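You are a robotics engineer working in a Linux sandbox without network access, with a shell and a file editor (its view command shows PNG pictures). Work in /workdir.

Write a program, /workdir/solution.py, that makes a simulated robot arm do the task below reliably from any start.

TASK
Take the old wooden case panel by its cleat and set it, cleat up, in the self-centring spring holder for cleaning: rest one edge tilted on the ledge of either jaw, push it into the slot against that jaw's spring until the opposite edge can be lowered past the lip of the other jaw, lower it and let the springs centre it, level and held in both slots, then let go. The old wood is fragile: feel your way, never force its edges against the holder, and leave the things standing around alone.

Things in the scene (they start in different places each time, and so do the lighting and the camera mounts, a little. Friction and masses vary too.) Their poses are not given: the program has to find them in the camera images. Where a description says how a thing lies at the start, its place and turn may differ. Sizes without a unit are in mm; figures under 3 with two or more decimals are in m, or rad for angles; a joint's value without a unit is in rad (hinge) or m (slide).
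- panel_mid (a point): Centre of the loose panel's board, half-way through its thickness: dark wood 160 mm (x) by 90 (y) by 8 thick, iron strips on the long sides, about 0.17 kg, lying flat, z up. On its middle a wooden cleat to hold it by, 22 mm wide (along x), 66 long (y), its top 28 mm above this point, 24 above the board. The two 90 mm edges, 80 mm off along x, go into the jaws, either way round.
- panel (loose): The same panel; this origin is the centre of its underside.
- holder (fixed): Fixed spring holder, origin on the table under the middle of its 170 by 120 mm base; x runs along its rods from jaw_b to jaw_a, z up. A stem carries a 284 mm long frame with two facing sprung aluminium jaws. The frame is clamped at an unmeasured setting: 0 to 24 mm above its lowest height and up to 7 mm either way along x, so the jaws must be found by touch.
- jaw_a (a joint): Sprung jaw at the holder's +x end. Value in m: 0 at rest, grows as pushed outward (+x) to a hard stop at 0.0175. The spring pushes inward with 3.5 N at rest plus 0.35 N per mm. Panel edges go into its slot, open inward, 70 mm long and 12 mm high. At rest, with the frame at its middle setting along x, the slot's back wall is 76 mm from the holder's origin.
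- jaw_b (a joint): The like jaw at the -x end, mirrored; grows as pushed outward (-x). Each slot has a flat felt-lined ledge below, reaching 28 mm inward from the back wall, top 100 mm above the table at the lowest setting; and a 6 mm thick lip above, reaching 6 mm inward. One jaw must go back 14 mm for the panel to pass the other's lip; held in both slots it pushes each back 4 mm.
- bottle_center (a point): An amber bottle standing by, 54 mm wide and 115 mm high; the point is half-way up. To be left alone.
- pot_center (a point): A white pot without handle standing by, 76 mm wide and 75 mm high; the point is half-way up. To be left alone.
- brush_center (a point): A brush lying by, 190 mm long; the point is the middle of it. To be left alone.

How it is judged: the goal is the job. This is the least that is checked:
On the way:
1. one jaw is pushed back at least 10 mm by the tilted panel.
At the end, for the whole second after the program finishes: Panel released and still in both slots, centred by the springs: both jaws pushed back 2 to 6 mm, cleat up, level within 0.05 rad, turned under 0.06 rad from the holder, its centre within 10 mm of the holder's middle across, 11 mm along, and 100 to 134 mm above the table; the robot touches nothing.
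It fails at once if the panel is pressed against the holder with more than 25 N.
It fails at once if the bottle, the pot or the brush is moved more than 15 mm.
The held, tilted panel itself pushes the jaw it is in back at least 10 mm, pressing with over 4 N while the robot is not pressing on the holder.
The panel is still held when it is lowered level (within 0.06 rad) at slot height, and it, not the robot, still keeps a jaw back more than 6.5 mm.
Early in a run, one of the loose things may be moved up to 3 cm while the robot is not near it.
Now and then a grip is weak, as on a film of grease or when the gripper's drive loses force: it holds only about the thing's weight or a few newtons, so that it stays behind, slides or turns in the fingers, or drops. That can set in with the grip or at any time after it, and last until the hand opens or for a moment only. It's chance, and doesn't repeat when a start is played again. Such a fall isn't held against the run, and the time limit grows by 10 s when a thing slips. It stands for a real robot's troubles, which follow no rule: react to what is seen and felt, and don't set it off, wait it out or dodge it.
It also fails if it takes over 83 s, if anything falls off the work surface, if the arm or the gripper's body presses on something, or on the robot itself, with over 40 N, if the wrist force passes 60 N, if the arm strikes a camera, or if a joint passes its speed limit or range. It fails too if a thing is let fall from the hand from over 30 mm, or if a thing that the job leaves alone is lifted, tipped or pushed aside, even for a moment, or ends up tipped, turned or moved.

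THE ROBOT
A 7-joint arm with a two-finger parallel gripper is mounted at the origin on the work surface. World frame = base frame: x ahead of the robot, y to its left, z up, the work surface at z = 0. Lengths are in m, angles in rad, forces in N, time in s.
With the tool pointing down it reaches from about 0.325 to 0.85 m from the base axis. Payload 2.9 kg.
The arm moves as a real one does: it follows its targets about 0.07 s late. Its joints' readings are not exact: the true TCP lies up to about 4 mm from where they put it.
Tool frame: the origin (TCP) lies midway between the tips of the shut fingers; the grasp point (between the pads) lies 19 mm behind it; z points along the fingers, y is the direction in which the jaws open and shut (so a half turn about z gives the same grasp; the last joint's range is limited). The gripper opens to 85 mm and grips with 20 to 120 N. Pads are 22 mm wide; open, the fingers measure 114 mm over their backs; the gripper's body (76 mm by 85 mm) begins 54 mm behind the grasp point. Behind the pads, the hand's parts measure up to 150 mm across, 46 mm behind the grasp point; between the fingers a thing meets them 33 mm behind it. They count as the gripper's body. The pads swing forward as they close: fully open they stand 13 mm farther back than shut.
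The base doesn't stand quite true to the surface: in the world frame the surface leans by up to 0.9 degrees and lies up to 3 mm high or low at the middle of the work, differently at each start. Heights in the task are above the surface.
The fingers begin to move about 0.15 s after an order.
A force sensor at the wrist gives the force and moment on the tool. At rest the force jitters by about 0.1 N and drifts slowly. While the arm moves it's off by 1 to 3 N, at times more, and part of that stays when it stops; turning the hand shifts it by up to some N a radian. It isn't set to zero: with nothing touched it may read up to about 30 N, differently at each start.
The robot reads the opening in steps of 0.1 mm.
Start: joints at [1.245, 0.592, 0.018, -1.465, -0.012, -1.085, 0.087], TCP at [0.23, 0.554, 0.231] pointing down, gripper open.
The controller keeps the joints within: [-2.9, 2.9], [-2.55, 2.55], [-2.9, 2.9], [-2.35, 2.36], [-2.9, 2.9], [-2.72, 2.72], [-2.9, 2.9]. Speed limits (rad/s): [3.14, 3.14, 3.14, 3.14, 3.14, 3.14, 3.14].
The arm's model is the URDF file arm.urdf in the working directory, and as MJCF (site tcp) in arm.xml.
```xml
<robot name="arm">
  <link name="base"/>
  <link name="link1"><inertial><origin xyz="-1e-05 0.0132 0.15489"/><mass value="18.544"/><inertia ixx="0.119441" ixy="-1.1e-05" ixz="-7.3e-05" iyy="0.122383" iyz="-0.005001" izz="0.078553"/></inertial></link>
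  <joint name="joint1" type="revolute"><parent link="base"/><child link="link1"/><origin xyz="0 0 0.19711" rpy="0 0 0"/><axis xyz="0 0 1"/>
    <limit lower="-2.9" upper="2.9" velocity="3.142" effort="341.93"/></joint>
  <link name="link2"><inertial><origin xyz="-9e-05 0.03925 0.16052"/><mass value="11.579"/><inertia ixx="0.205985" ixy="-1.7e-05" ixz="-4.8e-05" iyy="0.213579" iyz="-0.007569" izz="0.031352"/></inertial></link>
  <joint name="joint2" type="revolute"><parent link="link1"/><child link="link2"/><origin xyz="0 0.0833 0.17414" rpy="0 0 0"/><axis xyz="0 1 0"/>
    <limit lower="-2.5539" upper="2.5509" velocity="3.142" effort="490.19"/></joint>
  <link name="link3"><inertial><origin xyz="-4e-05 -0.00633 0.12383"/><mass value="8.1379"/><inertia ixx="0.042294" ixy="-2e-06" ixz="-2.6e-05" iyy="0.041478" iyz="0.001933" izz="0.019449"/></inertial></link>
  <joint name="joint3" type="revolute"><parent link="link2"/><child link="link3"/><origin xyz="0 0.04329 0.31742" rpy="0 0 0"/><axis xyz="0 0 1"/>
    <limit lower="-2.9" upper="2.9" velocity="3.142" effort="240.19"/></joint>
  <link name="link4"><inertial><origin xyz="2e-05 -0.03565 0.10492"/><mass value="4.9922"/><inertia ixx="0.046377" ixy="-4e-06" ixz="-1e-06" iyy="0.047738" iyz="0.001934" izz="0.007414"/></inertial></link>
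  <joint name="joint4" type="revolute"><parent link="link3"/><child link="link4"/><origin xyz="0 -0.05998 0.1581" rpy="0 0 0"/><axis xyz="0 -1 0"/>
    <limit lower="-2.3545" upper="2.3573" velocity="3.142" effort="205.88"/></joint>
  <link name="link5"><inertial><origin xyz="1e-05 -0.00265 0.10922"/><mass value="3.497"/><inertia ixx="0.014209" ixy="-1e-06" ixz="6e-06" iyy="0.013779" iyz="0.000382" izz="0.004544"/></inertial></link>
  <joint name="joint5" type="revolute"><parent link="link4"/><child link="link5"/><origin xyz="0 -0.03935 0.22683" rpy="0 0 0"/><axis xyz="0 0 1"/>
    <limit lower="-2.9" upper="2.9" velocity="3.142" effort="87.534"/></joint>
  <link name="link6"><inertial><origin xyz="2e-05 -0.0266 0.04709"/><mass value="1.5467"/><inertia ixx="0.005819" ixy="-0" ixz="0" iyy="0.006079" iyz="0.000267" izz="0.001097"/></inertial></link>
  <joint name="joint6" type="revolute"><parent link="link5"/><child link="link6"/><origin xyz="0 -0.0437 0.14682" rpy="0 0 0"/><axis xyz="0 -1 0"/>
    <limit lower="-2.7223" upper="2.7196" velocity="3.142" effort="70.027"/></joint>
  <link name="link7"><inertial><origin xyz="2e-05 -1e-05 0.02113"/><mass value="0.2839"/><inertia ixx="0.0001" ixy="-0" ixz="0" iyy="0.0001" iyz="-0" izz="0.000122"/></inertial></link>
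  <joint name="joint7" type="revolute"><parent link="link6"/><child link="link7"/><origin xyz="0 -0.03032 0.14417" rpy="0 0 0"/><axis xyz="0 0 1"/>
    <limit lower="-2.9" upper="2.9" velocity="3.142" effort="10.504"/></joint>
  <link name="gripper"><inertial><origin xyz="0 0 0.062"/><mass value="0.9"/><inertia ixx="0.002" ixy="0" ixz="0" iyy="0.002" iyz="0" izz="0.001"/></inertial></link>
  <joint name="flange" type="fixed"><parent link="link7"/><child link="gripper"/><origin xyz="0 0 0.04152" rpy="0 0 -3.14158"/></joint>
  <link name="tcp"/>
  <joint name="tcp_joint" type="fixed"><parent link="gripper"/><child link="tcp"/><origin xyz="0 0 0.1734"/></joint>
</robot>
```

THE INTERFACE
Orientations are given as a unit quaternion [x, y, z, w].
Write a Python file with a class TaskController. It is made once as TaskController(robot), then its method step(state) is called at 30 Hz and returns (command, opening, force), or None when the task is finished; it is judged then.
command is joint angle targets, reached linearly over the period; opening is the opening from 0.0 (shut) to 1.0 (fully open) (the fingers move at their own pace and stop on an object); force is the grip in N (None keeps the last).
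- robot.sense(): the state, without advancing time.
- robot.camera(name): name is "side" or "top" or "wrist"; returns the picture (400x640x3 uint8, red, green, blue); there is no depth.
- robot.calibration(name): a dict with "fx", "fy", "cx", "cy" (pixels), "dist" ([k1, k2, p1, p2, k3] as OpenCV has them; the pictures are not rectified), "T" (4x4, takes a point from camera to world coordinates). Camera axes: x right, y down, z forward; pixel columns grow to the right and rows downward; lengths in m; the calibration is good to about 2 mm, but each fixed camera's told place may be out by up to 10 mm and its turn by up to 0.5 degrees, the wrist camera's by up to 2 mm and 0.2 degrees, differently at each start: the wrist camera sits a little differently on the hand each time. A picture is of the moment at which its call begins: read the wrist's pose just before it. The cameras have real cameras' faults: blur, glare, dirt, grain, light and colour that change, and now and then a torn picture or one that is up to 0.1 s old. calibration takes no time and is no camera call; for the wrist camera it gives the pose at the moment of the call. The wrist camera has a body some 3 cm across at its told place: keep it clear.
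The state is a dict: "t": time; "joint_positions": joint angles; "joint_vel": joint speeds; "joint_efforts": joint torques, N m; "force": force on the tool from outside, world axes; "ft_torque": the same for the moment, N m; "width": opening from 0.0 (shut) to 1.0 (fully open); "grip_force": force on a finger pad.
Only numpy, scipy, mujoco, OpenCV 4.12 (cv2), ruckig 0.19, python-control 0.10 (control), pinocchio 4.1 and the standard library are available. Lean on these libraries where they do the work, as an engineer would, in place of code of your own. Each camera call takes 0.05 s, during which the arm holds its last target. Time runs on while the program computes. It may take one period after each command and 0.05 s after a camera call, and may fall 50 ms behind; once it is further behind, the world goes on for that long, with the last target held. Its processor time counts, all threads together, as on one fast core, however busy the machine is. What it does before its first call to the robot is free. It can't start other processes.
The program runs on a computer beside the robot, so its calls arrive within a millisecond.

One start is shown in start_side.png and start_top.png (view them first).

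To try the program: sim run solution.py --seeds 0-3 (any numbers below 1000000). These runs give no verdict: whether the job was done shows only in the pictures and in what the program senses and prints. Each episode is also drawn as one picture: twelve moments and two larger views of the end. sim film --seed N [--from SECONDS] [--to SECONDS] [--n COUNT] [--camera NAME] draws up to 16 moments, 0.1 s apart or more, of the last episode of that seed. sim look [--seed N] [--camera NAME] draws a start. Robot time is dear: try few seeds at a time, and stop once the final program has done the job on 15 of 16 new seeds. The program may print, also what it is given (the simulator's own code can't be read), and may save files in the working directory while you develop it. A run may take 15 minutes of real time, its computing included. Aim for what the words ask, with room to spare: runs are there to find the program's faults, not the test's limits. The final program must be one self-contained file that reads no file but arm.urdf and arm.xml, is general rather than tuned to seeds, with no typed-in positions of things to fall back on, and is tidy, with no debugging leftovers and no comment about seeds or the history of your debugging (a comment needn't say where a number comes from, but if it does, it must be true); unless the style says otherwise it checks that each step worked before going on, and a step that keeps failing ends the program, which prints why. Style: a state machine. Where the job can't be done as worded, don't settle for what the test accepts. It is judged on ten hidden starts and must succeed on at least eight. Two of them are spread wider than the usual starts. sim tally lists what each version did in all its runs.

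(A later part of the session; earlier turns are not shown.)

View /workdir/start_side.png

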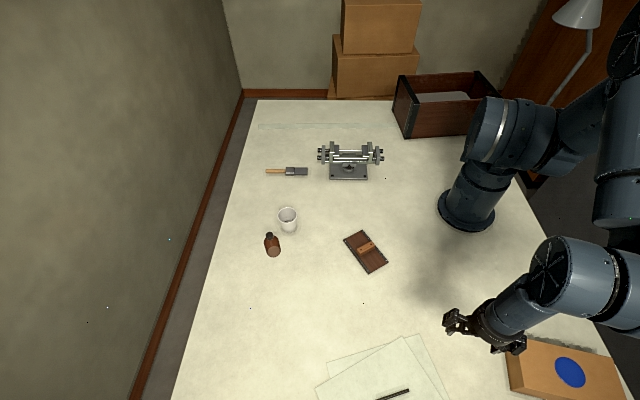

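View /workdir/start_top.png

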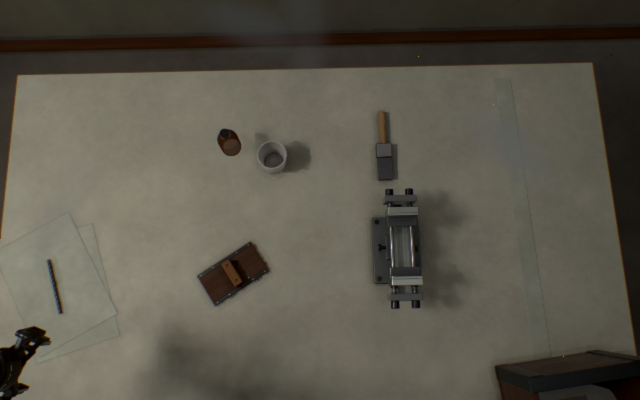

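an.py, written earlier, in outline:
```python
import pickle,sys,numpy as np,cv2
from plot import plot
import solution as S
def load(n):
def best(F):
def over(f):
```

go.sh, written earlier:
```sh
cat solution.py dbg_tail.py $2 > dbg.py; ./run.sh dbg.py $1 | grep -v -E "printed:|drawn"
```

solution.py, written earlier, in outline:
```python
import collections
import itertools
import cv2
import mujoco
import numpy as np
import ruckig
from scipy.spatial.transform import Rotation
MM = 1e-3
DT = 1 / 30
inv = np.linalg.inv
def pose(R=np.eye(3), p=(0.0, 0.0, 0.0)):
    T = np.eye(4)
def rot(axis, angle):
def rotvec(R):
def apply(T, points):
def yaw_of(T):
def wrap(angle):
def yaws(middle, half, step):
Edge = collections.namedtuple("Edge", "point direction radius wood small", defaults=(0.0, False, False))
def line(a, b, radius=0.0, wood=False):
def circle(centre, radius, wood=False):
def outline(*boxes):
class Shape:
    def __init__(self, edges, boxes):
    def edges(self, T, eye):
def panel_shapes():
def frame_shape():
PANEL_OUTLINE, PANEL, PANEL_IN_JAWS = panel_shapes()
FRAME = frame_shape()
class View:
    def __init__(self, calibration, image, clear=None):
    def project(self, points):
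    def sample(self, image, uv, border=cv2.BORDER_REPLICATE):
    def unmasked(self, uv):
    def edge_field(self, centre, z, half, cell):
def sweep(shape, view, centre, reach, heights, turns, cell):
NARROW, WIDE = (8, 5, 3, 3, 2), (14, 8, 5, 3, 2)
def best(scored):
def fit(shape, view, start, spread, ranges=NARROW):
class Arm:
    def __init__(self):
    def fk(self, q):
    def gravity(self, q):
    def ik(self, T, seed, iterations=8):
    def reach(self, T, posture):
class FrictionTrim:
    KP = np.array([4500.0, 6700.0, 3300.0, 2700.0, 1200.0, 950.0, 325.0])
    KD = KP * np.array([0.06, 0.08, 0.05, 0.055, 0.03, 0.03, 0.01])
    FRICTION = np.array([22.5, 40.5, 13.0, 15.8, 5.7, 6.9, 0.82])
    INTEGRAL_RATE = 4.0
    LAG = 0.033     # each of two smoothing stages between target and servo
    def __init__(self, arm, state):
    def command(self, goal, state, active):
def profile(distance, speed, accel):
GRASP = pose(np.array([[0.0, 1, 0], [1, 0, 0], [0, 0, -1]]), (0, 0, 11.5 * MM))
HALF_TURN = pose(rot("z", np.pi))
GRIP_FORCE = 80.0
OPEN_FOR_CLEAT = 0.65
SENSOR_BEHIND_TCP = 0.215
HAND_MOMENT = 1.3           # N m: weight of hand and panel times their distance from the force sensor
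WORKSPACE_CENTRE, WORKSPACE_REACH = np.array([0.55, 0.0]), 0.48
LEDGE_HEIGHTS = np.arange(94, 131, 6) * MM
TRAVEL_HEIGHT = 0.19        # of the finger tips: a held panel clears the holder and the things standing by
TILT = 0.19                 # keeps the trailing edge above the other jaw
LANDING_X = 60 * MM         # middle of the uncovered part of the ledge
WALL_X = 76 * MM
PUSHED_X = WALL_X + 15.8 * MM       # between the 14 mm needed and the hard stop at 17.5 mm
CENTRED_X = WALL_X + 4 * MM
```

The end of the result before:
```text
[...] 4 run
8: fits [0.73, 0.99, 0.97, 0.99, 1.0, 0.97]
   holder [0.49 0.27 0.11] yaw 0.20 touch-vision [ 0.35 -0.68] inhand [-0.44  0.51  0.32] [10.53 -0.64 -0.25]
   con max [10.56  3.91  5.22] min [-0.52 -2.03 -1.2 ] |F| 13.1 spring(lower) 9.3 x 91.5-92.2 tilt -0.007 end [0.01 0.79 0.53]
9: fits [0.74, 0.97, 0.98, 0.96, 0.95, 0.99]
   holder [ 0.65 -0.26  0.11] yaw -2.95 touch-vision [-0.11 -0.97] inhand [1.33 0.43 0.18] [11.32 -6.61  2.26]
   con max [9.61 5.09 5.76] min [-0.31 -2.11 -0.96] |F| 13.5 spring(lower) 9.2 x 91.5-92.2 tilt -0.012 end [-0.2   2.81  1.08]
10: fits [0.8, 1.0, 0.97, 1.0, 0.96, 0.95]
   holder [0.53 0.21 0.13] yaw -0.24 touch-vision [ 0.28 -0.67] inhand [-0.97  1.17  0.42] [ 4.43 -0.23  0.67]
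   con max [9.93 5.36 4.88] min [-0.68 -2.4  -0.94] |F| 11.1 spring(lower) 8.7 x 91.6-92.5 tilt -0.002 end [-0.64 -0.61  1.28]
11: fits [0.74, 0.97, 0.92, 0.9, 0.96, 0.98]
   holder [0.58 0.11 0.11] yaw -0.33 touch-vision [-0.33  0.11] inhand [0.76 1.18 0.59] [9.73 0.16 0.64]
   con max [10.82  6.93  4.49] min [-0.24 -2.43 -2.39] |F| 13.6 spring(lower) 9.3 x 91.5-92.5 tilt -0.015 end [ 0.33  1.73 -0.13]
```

```bash
cd /workdir; grep drawn out.txt; cp $(grep "seed 9 drawn" out.txt | awk '{print $NF}') m.png
```

View /workdir/m.png

```text
seed 8 drawn, picture: /workdir/pics/film_21_8.png
seed 9 drawn, picture: /workdir/pics/film_21_9.png
seed 10 drawn, picture: /workdir/pics/film_21_10.png
seed 11 drawn, picture: /workdir/pics/film_21_11.png
```

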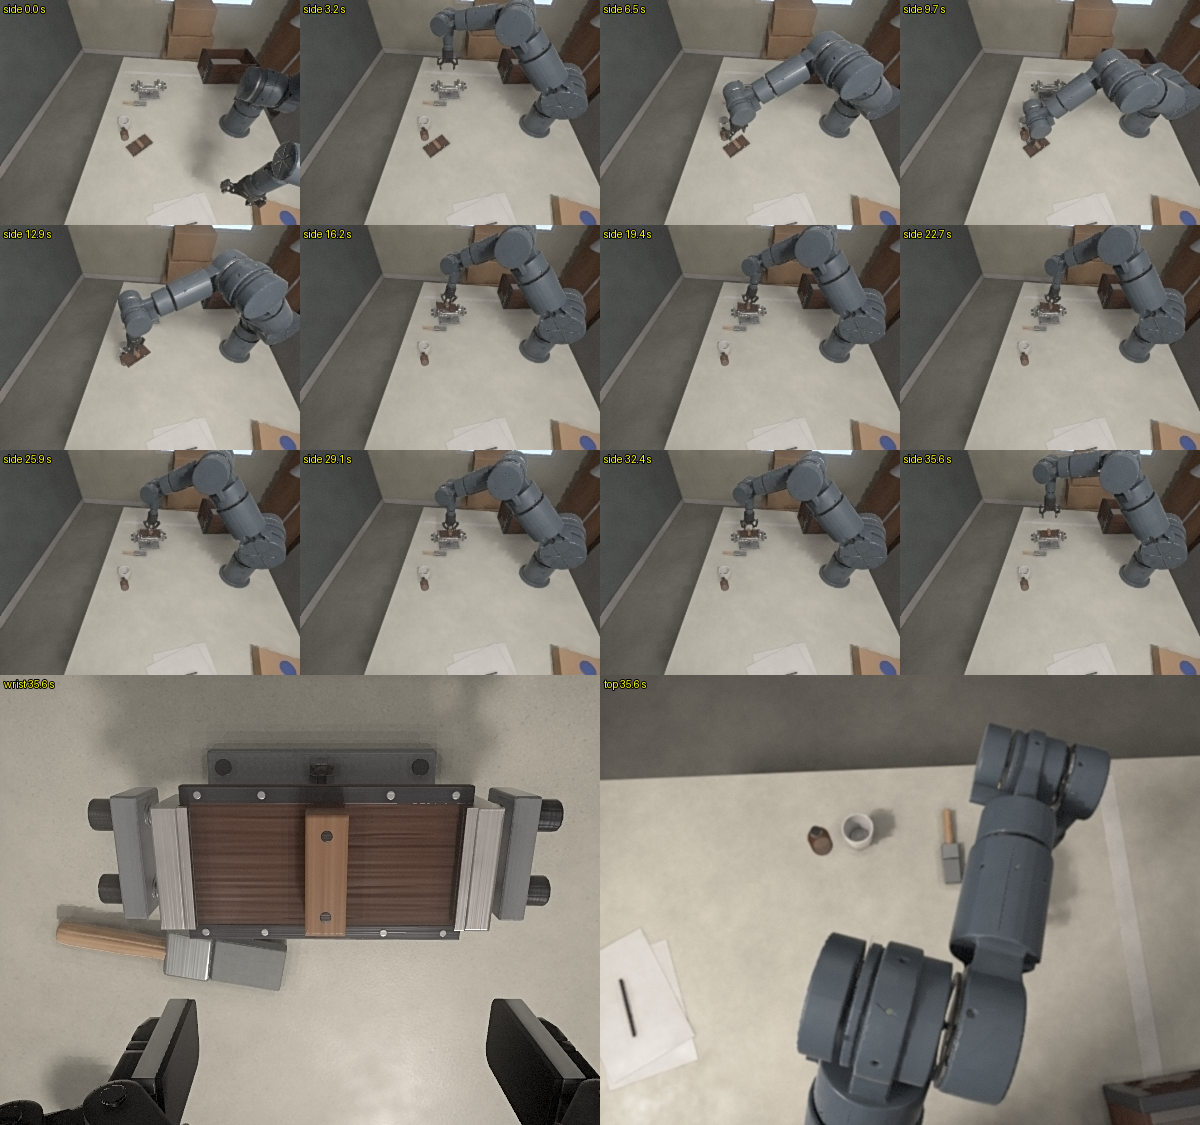

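```bash
cd /workdir; cat > cen.py <<'E'
from an import *
from solution import *
boxes=[((s*108,s*122),(-38,38),(-50,-5)) for s in(-1,1)];J=[((s*74,s*94),(-35,35),(12,18)) for s in(-1,1)];occ=boxes+J+[((s*80,s*94),(-35,35),(-37,18)) for s in(-1,1)]+[((-80,80),(-45,45),(0,8))]
E=outline(*boxes)
for y in(-24,24):
  for x0,x1 in((-142,-122),(122,142)):E+=line((x0,y,-23),(x1,y,-23),9)+line((x0,y,-23),(x1,y,-23),-9)
A=Shape(E,occ);B=Shape(outline(*J),occ)
for n in sys.argv[1:]:
    L,F=load(n);f=F[-1];v=View(*f[2]);a=fit(A,v,f[4],(.003,.001));b=fit(B,v,a[1],(.003,.001));print(n,f[0],'jaws vs frame',(inv(a[1])@b[1])[:3,3]*1e3,'panel vs frame',(inv(a[1])@f[5][1])[:3,3]*1e3,round(a[0],2),round(b[0],2))
E
python cen.py 3 8 9 10 11
mk(){ cat > inj_$1.py <<E
class TaskController(TaskController):
    t0=None
    def alter(s,o):
        if s.t0 is None and s.holding and ($2): s.t0=s.state['t'];print('INJECT',round(s.t0,1))
        if s.t0 is not None and s.state['t']<s.t0+$3 and o[1]<.3: return o[0],.31,o[2]
        return o
E
}
mk carry "s.phase=='carry' and np.linalg.norm(s.tcp[:2,3]-s.jaws[:2,3])<.4" .45
mk hover "s.phase=='carry' and np.linalg.norm(s.tcp[:2,3]-s.jaws[:2,3])<.015" .6
mk push "s.phase=='push' and s.edge()[0]>.084" 30
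mk lower "s.phase=='lower' and s.edge()[2]<.085" .6
sed -i 's/o\[1\]<.3:/o[1]<.3 and not s.done:/; s/^    t0=None/    t0=None;done=False/; s/^        return o$/        if s.t0 is not None and o[1]>.5:s.done=True\n        return o/' inj_*.py
./go.sh 1 inj_carry.py; ./go.sh 2 inj_hover.py;  ./go.sh 4 inj_push.py;  ./go.sh 5 inj_lower.py
```

```text
3 verify jaws vs frame [ 0.13 -0.14 -2.34] panel vs frame [ 0.01 -0.56 -1.74] 0.8 0.78
8 verify jaws vs frame [ 1.08  0.22 -3.57] panel vs frame [ 1.2  -0.67 -1.39] 0.86 0.79
9 verify jaws vs frame [ 0.06 -0.76 -2.29] panel vs frame [ 0.13 -0.39 -2.23] 0.82 0.76
10 verify jaws vs frame [ 0.94 -0.8  -2.91] panel vs frame [ 0.99 -0.68 -1.85] 0.86 0.77
11 verify jaws vs frame [ 0.17 -0.83 -3.36] panel vs frame [-0.08 -1.07 -1.87] 0.85 0.77
seed 1: ran (48.5 s, 1.2 s of it while the program computed)
  peaks (forces smoothed over 0.04 s; joint_speed as a share of its limit): {'wrist_N': 10.56, 'joint_speed': 0.5}
    INJECT 13.4
    14.4 s, carry: the panel is out of the fingers
    47.0 s: the panel is seated (match 1.00, off by [ 0.5 -0.3 -0.9] mm and [-0.005 -0.004  0.   ] rad)
1 run
seed 2: ran (48.31 s, 1.46 s of it while the program computed)
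  peaks (forces smoothed over 0.04 s; joint_speed as a share of its limit): {'wrist_N': 10.48, 'joint_speed': 0.49}
    INJECT 13.8
    14.4 s, carry: the panel is not seen in the hand (match 0.49)
    14.8 s, put_down: the panel is out of the fingers
    46.9 s: the panel is seated (match 0.98, off by [ 0.5 -1.   0.3] mm and [-0.005 -0.002  0.   ] rad)
1 run
seed 4: ran (62.36 s, 1.43 s of it while the program computed)
  peaks (forces smoothed over 0.04 s; joint_speed as a share of its limit): {'wrist_N': 13.18, 'joint_speed': 0.38}
    INJECT 21.4
    24.7 s, lower: the trailing edge is caught on the lip
    25.8 s, push_further: the grip is weak
    60.9 s: the panel is seated (match 0.94, off by [-0.2 -1.   1.3] mm and [-0.008  0.003 -0.   ] rad)
1 run
seed 5: ran (37.41 s, 1.23 s of it while the program computed)
  peaks (forces smoothed over 0.04 s; joint_speed as a share of its limit): {'wrist_N': 9.78, 'joint_speed': 0.5}
    INJECT 27.5
    36.0 s: the panel is seated (match 0.98, off by [-0.4  0.2 -0. ] mm and [-0.003  0.    -0.001] rad)
1 run
```

```bash
cd /workdir; python an.py 5 25 35; cp m.png m3.png; python an.py 4 20 45
cat >> cen.py <<'E'
    f=best(F)[0];v=View(*f[2]);J0=[((s*70,s*90),(-35,35),(12,18)) for s in(-1,1)];oc=boxes+J0+[((s*76,s*90),(-35,35),(-37,18)) for s in(-1,1)]
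    a0=fit(Shape(E,oc),v,f[5][1],(.003,.001));b0=fit(Shape(outline(*J0),oc),v,a0[1],(.003,.001));print('    net x',((inv(a[1])@b[1])[0,3]-(inv(a0[1])@b0[1])[0,3])*1e3)
E
python cen.py 3 8 9 10 11 1 2 4 5 | grep net
```

View /workdir/m3.png

View /workdir/m.png

View /workdir/m2.png

```text
[('inspect_holder', 0.1), ('inspect_panel', 3.5), ('grasp', 7.6), ('lift', 10.9), ('carry', 13.4), ('touch', 17.4), ('push', 19.6), ('lower', 24.9), ('centre', 30.6), ('release', 33.4), ('verify', 34.7), (None, 36.0)]
[('inspect_holder', 0.1), ('inspect_panel', 2.8), ('grasp', 6.2), ('lift', 9.5), ('carry', 12.0), ('touch', 15.3), ('push', 17.5), ('lower', 22.6), ('push_further', 24.7), ('put_down', 25.8), ('let_go', 28.4), ('withdraw', 28.7), ('inspect_panel', 30.2), ('grasp', 32.3), ('unseat', 35.6), ('carry', 40.8), ('touch', 43.3), ('push', 45.5), ('lower', 50.7), ('centre', 55.5), ('release', 58.3), ('verify', 59.6), (None, 60.9)]
Traceback (most recent call last):
  File "/workdir/cen.py", line 10, in <module>
    f=best(F)[0];v=View(*f[2]);J0=[((s*70,s*90),(-35,35),(12,18)) for s in(-1,1)];oc=boxes+J0+[((s*76,s*90),(-35,35),(-37,18)) for s in(-1,1)]
                   ~~~~^^^^^^^
TypeError: View.__init__() missing 1 required positional argument: 'image'
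```

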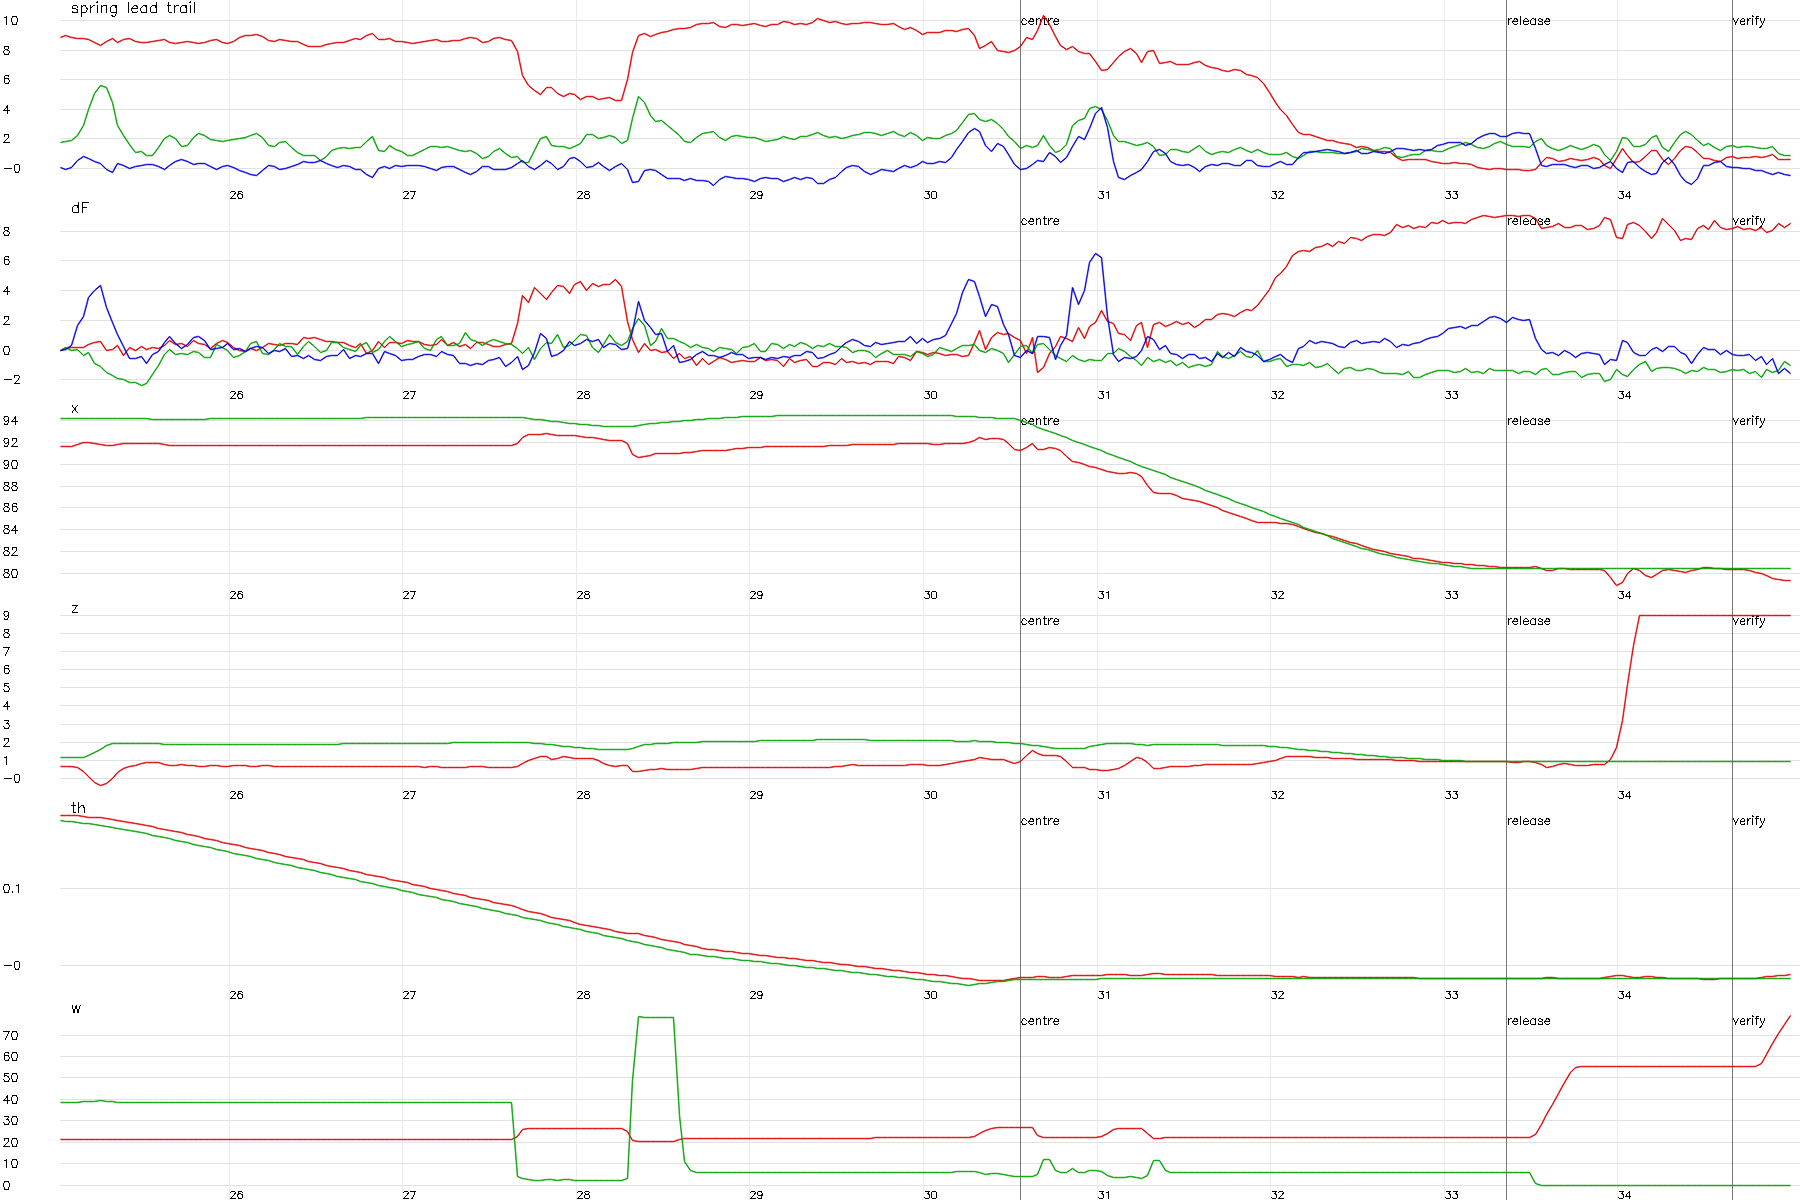

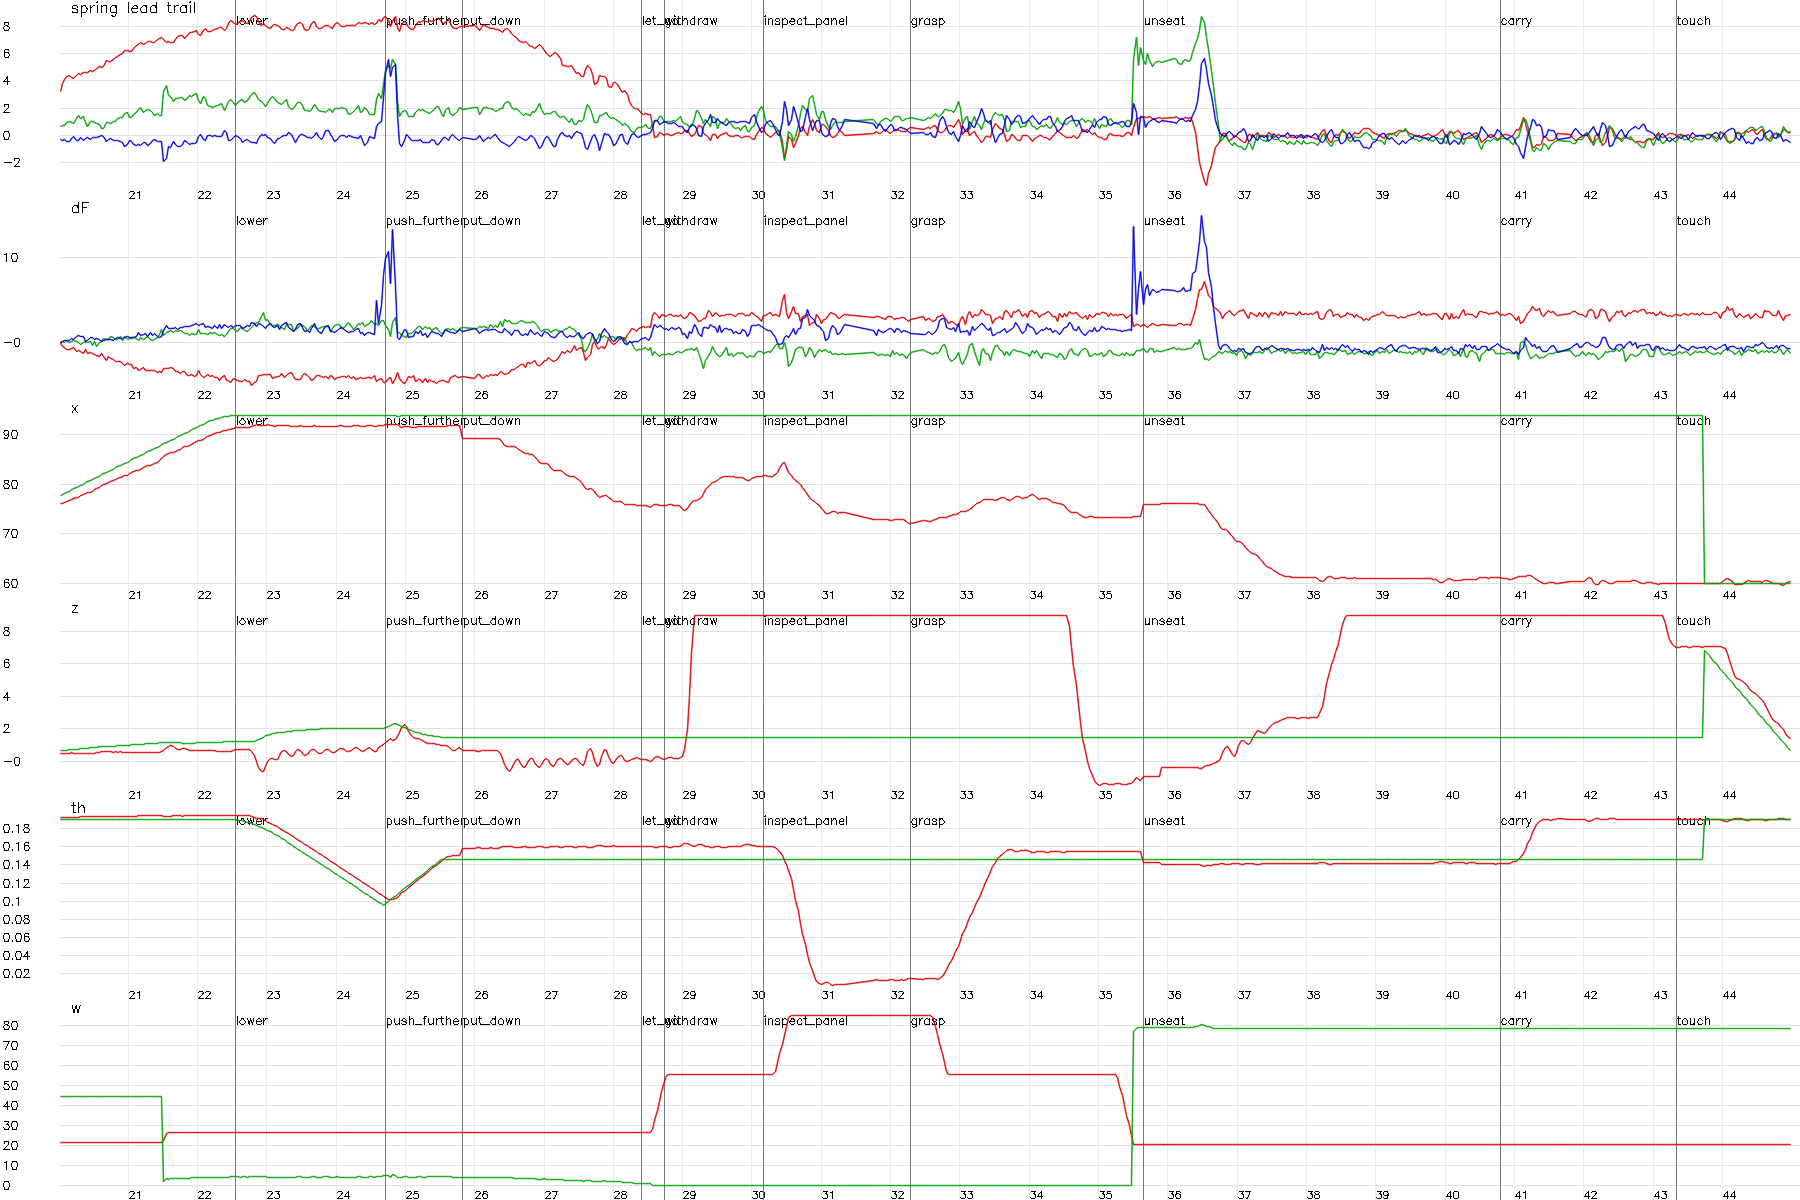

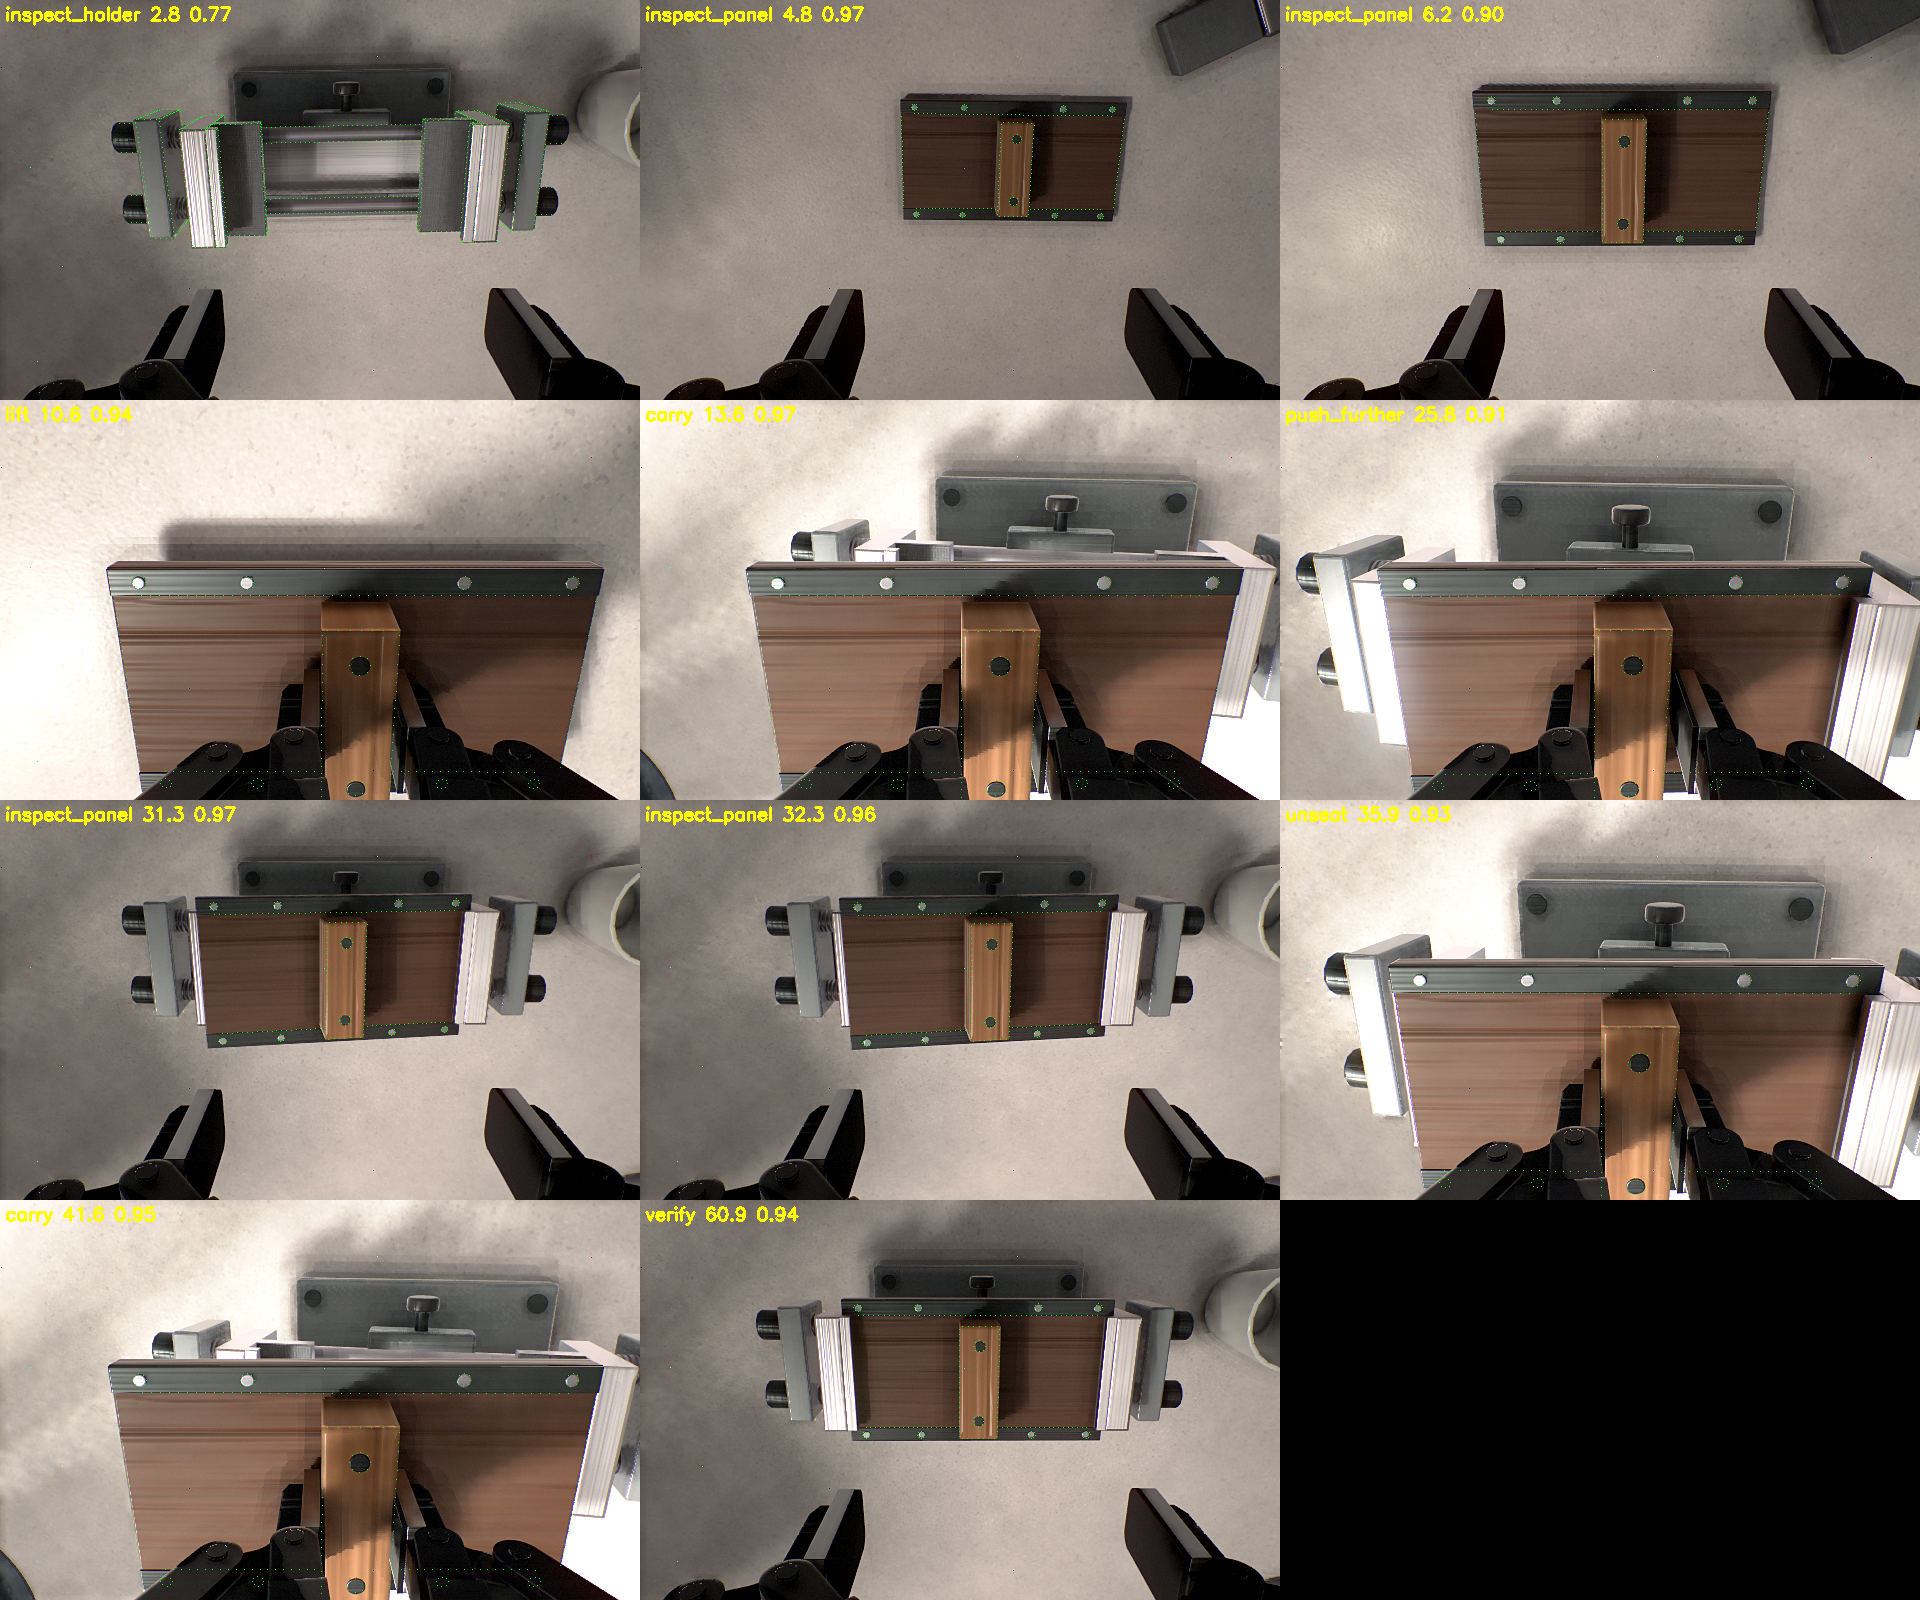

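```bash
cd /workdir; sed -i 's/f=best(F)\[0\]/f=max([x for x in F if x[3]=="FRAME"],key=lambda x:x[5][0])/' cen.py; python cen.py 3 8 9 10 11 1 2 4 5 | grep net
cat > gf.py <<'E'
from an import *
for n in sys.argv[1:]:
    L,F=load(n);o=[];p=0
    for l in L:
        if abs(l['grip_force']-p)>4:p=l['grip_force'];o.append(f"{l['t']:.2f} {str(l['tag'])[:5]} {p:.0f}N {l['width']*85:.1f}")
    print(n,' | '.join(o))
E
python gf.py 3 8 9 10 11 1 2 4 5
```

```text
    net x 0.862178859189433
    net x 0.4437726457591218
    net x 0.6428251107850613
    net x 0.020877570324095984
    net x -0.029982115671955967
    net x 0.6249421067254235
    net x 0.9776600746742581
    net x -0.11075099620289075
    net x 0.046473816383230115
3 10.10 grasp 70N 20.3 | 10.13 grasp 80N 20.2 | 10.17 grasp 84N 20.2 | 10.37 lift 33N 21.2 | 10.40 lift 14N 21.7 | 10.47 lift 9N 21.8 | 11.88 let_g 0N 23.0 | 19.56 grasp 71N 20.3 | 19.59 grasp 80N 20.2 | 19.62 grasp 84N 20.2 | 19.96 lift 80N 20.2 | 41.62 relea 17N 21.7 | 41.66 relea 0N 26.2
8 9.59 grasp 73N 20.3 | 9.62 grasp 79N 20.3 | 31.43 relea 14N 21.7 | 31.46 relea 0N 26.2
9 9.93 grasp 72N 20.3 | 9.96 grasp 79N 20.2 | 9.99 grasp 84N 20.3 | 10.03 grasp 80N 20.2 | 31.69 relea 16N 21.7 | 31.73 relea 0N 26.2
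10 9.49 grasp 75N 20.5 | 9.56 grasp 83N 20.3 | 21.12 push 79N 20.3 | 31.19 relea 11N 21.8 | 31.23 relea 0N 26.3
11 9.45 grasp 74N 20.5 | 9.48 grasp 79N 20.3 | 9.52 grasp 85N 20.3 | 9.55 grasp 80N 20.3 | 31.12 relea 12N 21.8 | 31.15 relea 0N 26.3
1 10.77 grasp 72N 20.3 | 10.80 grasp 79N 20.2 | 10.83 grasp 84N 20.3 | 11.17 lift 80N 20.2 | 13.62 carry 15N 21.7 | 13.65 carry 0N 25.6 | 21.78 grasp 71N 20.3 | 21.82 grasp 79N 20.2 | 21.85 grasp 84N 20.3 | 22.18 lift 80N 20.2 | 44.62 relea 15N 21.7 | 44.65 relea 0N 26.2
2 9.64 grasp 72N 20.3 | 9.68 grasp 79N 20.3 | 9.71 grasp 84N 20.3 | 10.07 lift 79N 20.3 | 13.99 carry 15N 21.7 | 14.03 carry 0N 25.6 | 21.82 grasp 75N 20.3 | 21.89 grasp 79N 20.3 | 44.42 relea 14N 21.7 | 44.46 relea 0N 26.2
4 9.35 grasp 75N 20.5 | 9.42 grasp 80N 20.3 | 11.10 lift 56N 20.8 | 11.13 lift 49N 20.9 | 11.23 lift 45N 21.1 | 21.52 push 2N 22.4 | 35.51 grasp 77N 20.5 | 58.48 relea 12N 21.8 | 58.51 relea 0N 26.3
5 10.72 grasp 74N 20.5 | 10.76 grasp 79N 20.3 | 10.79 grasp 85N 20.3 | 10.82 grasp 80N 20.3 | 12.94 lift 76N 20.5 | 12.97 lift 48N 20.9 | 13.01 lift 41N 21.1 | 27.66 lower 4N 22.5 | 28.32 lower 49N 20.9 | 28.36 lower 78N 20.3 | 28.59 lower 33N 21.2 | 28.62 lower 11N 21.7 | 28.66 lower 7N 21.8 | 30.69 centr 12N 21.9 | 30.76 centr 7N 22.1 | 31.32 centr 12N 21.8 | 31.39 centr 7N 21.9 | 33.52 relea 1N 23.4
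```

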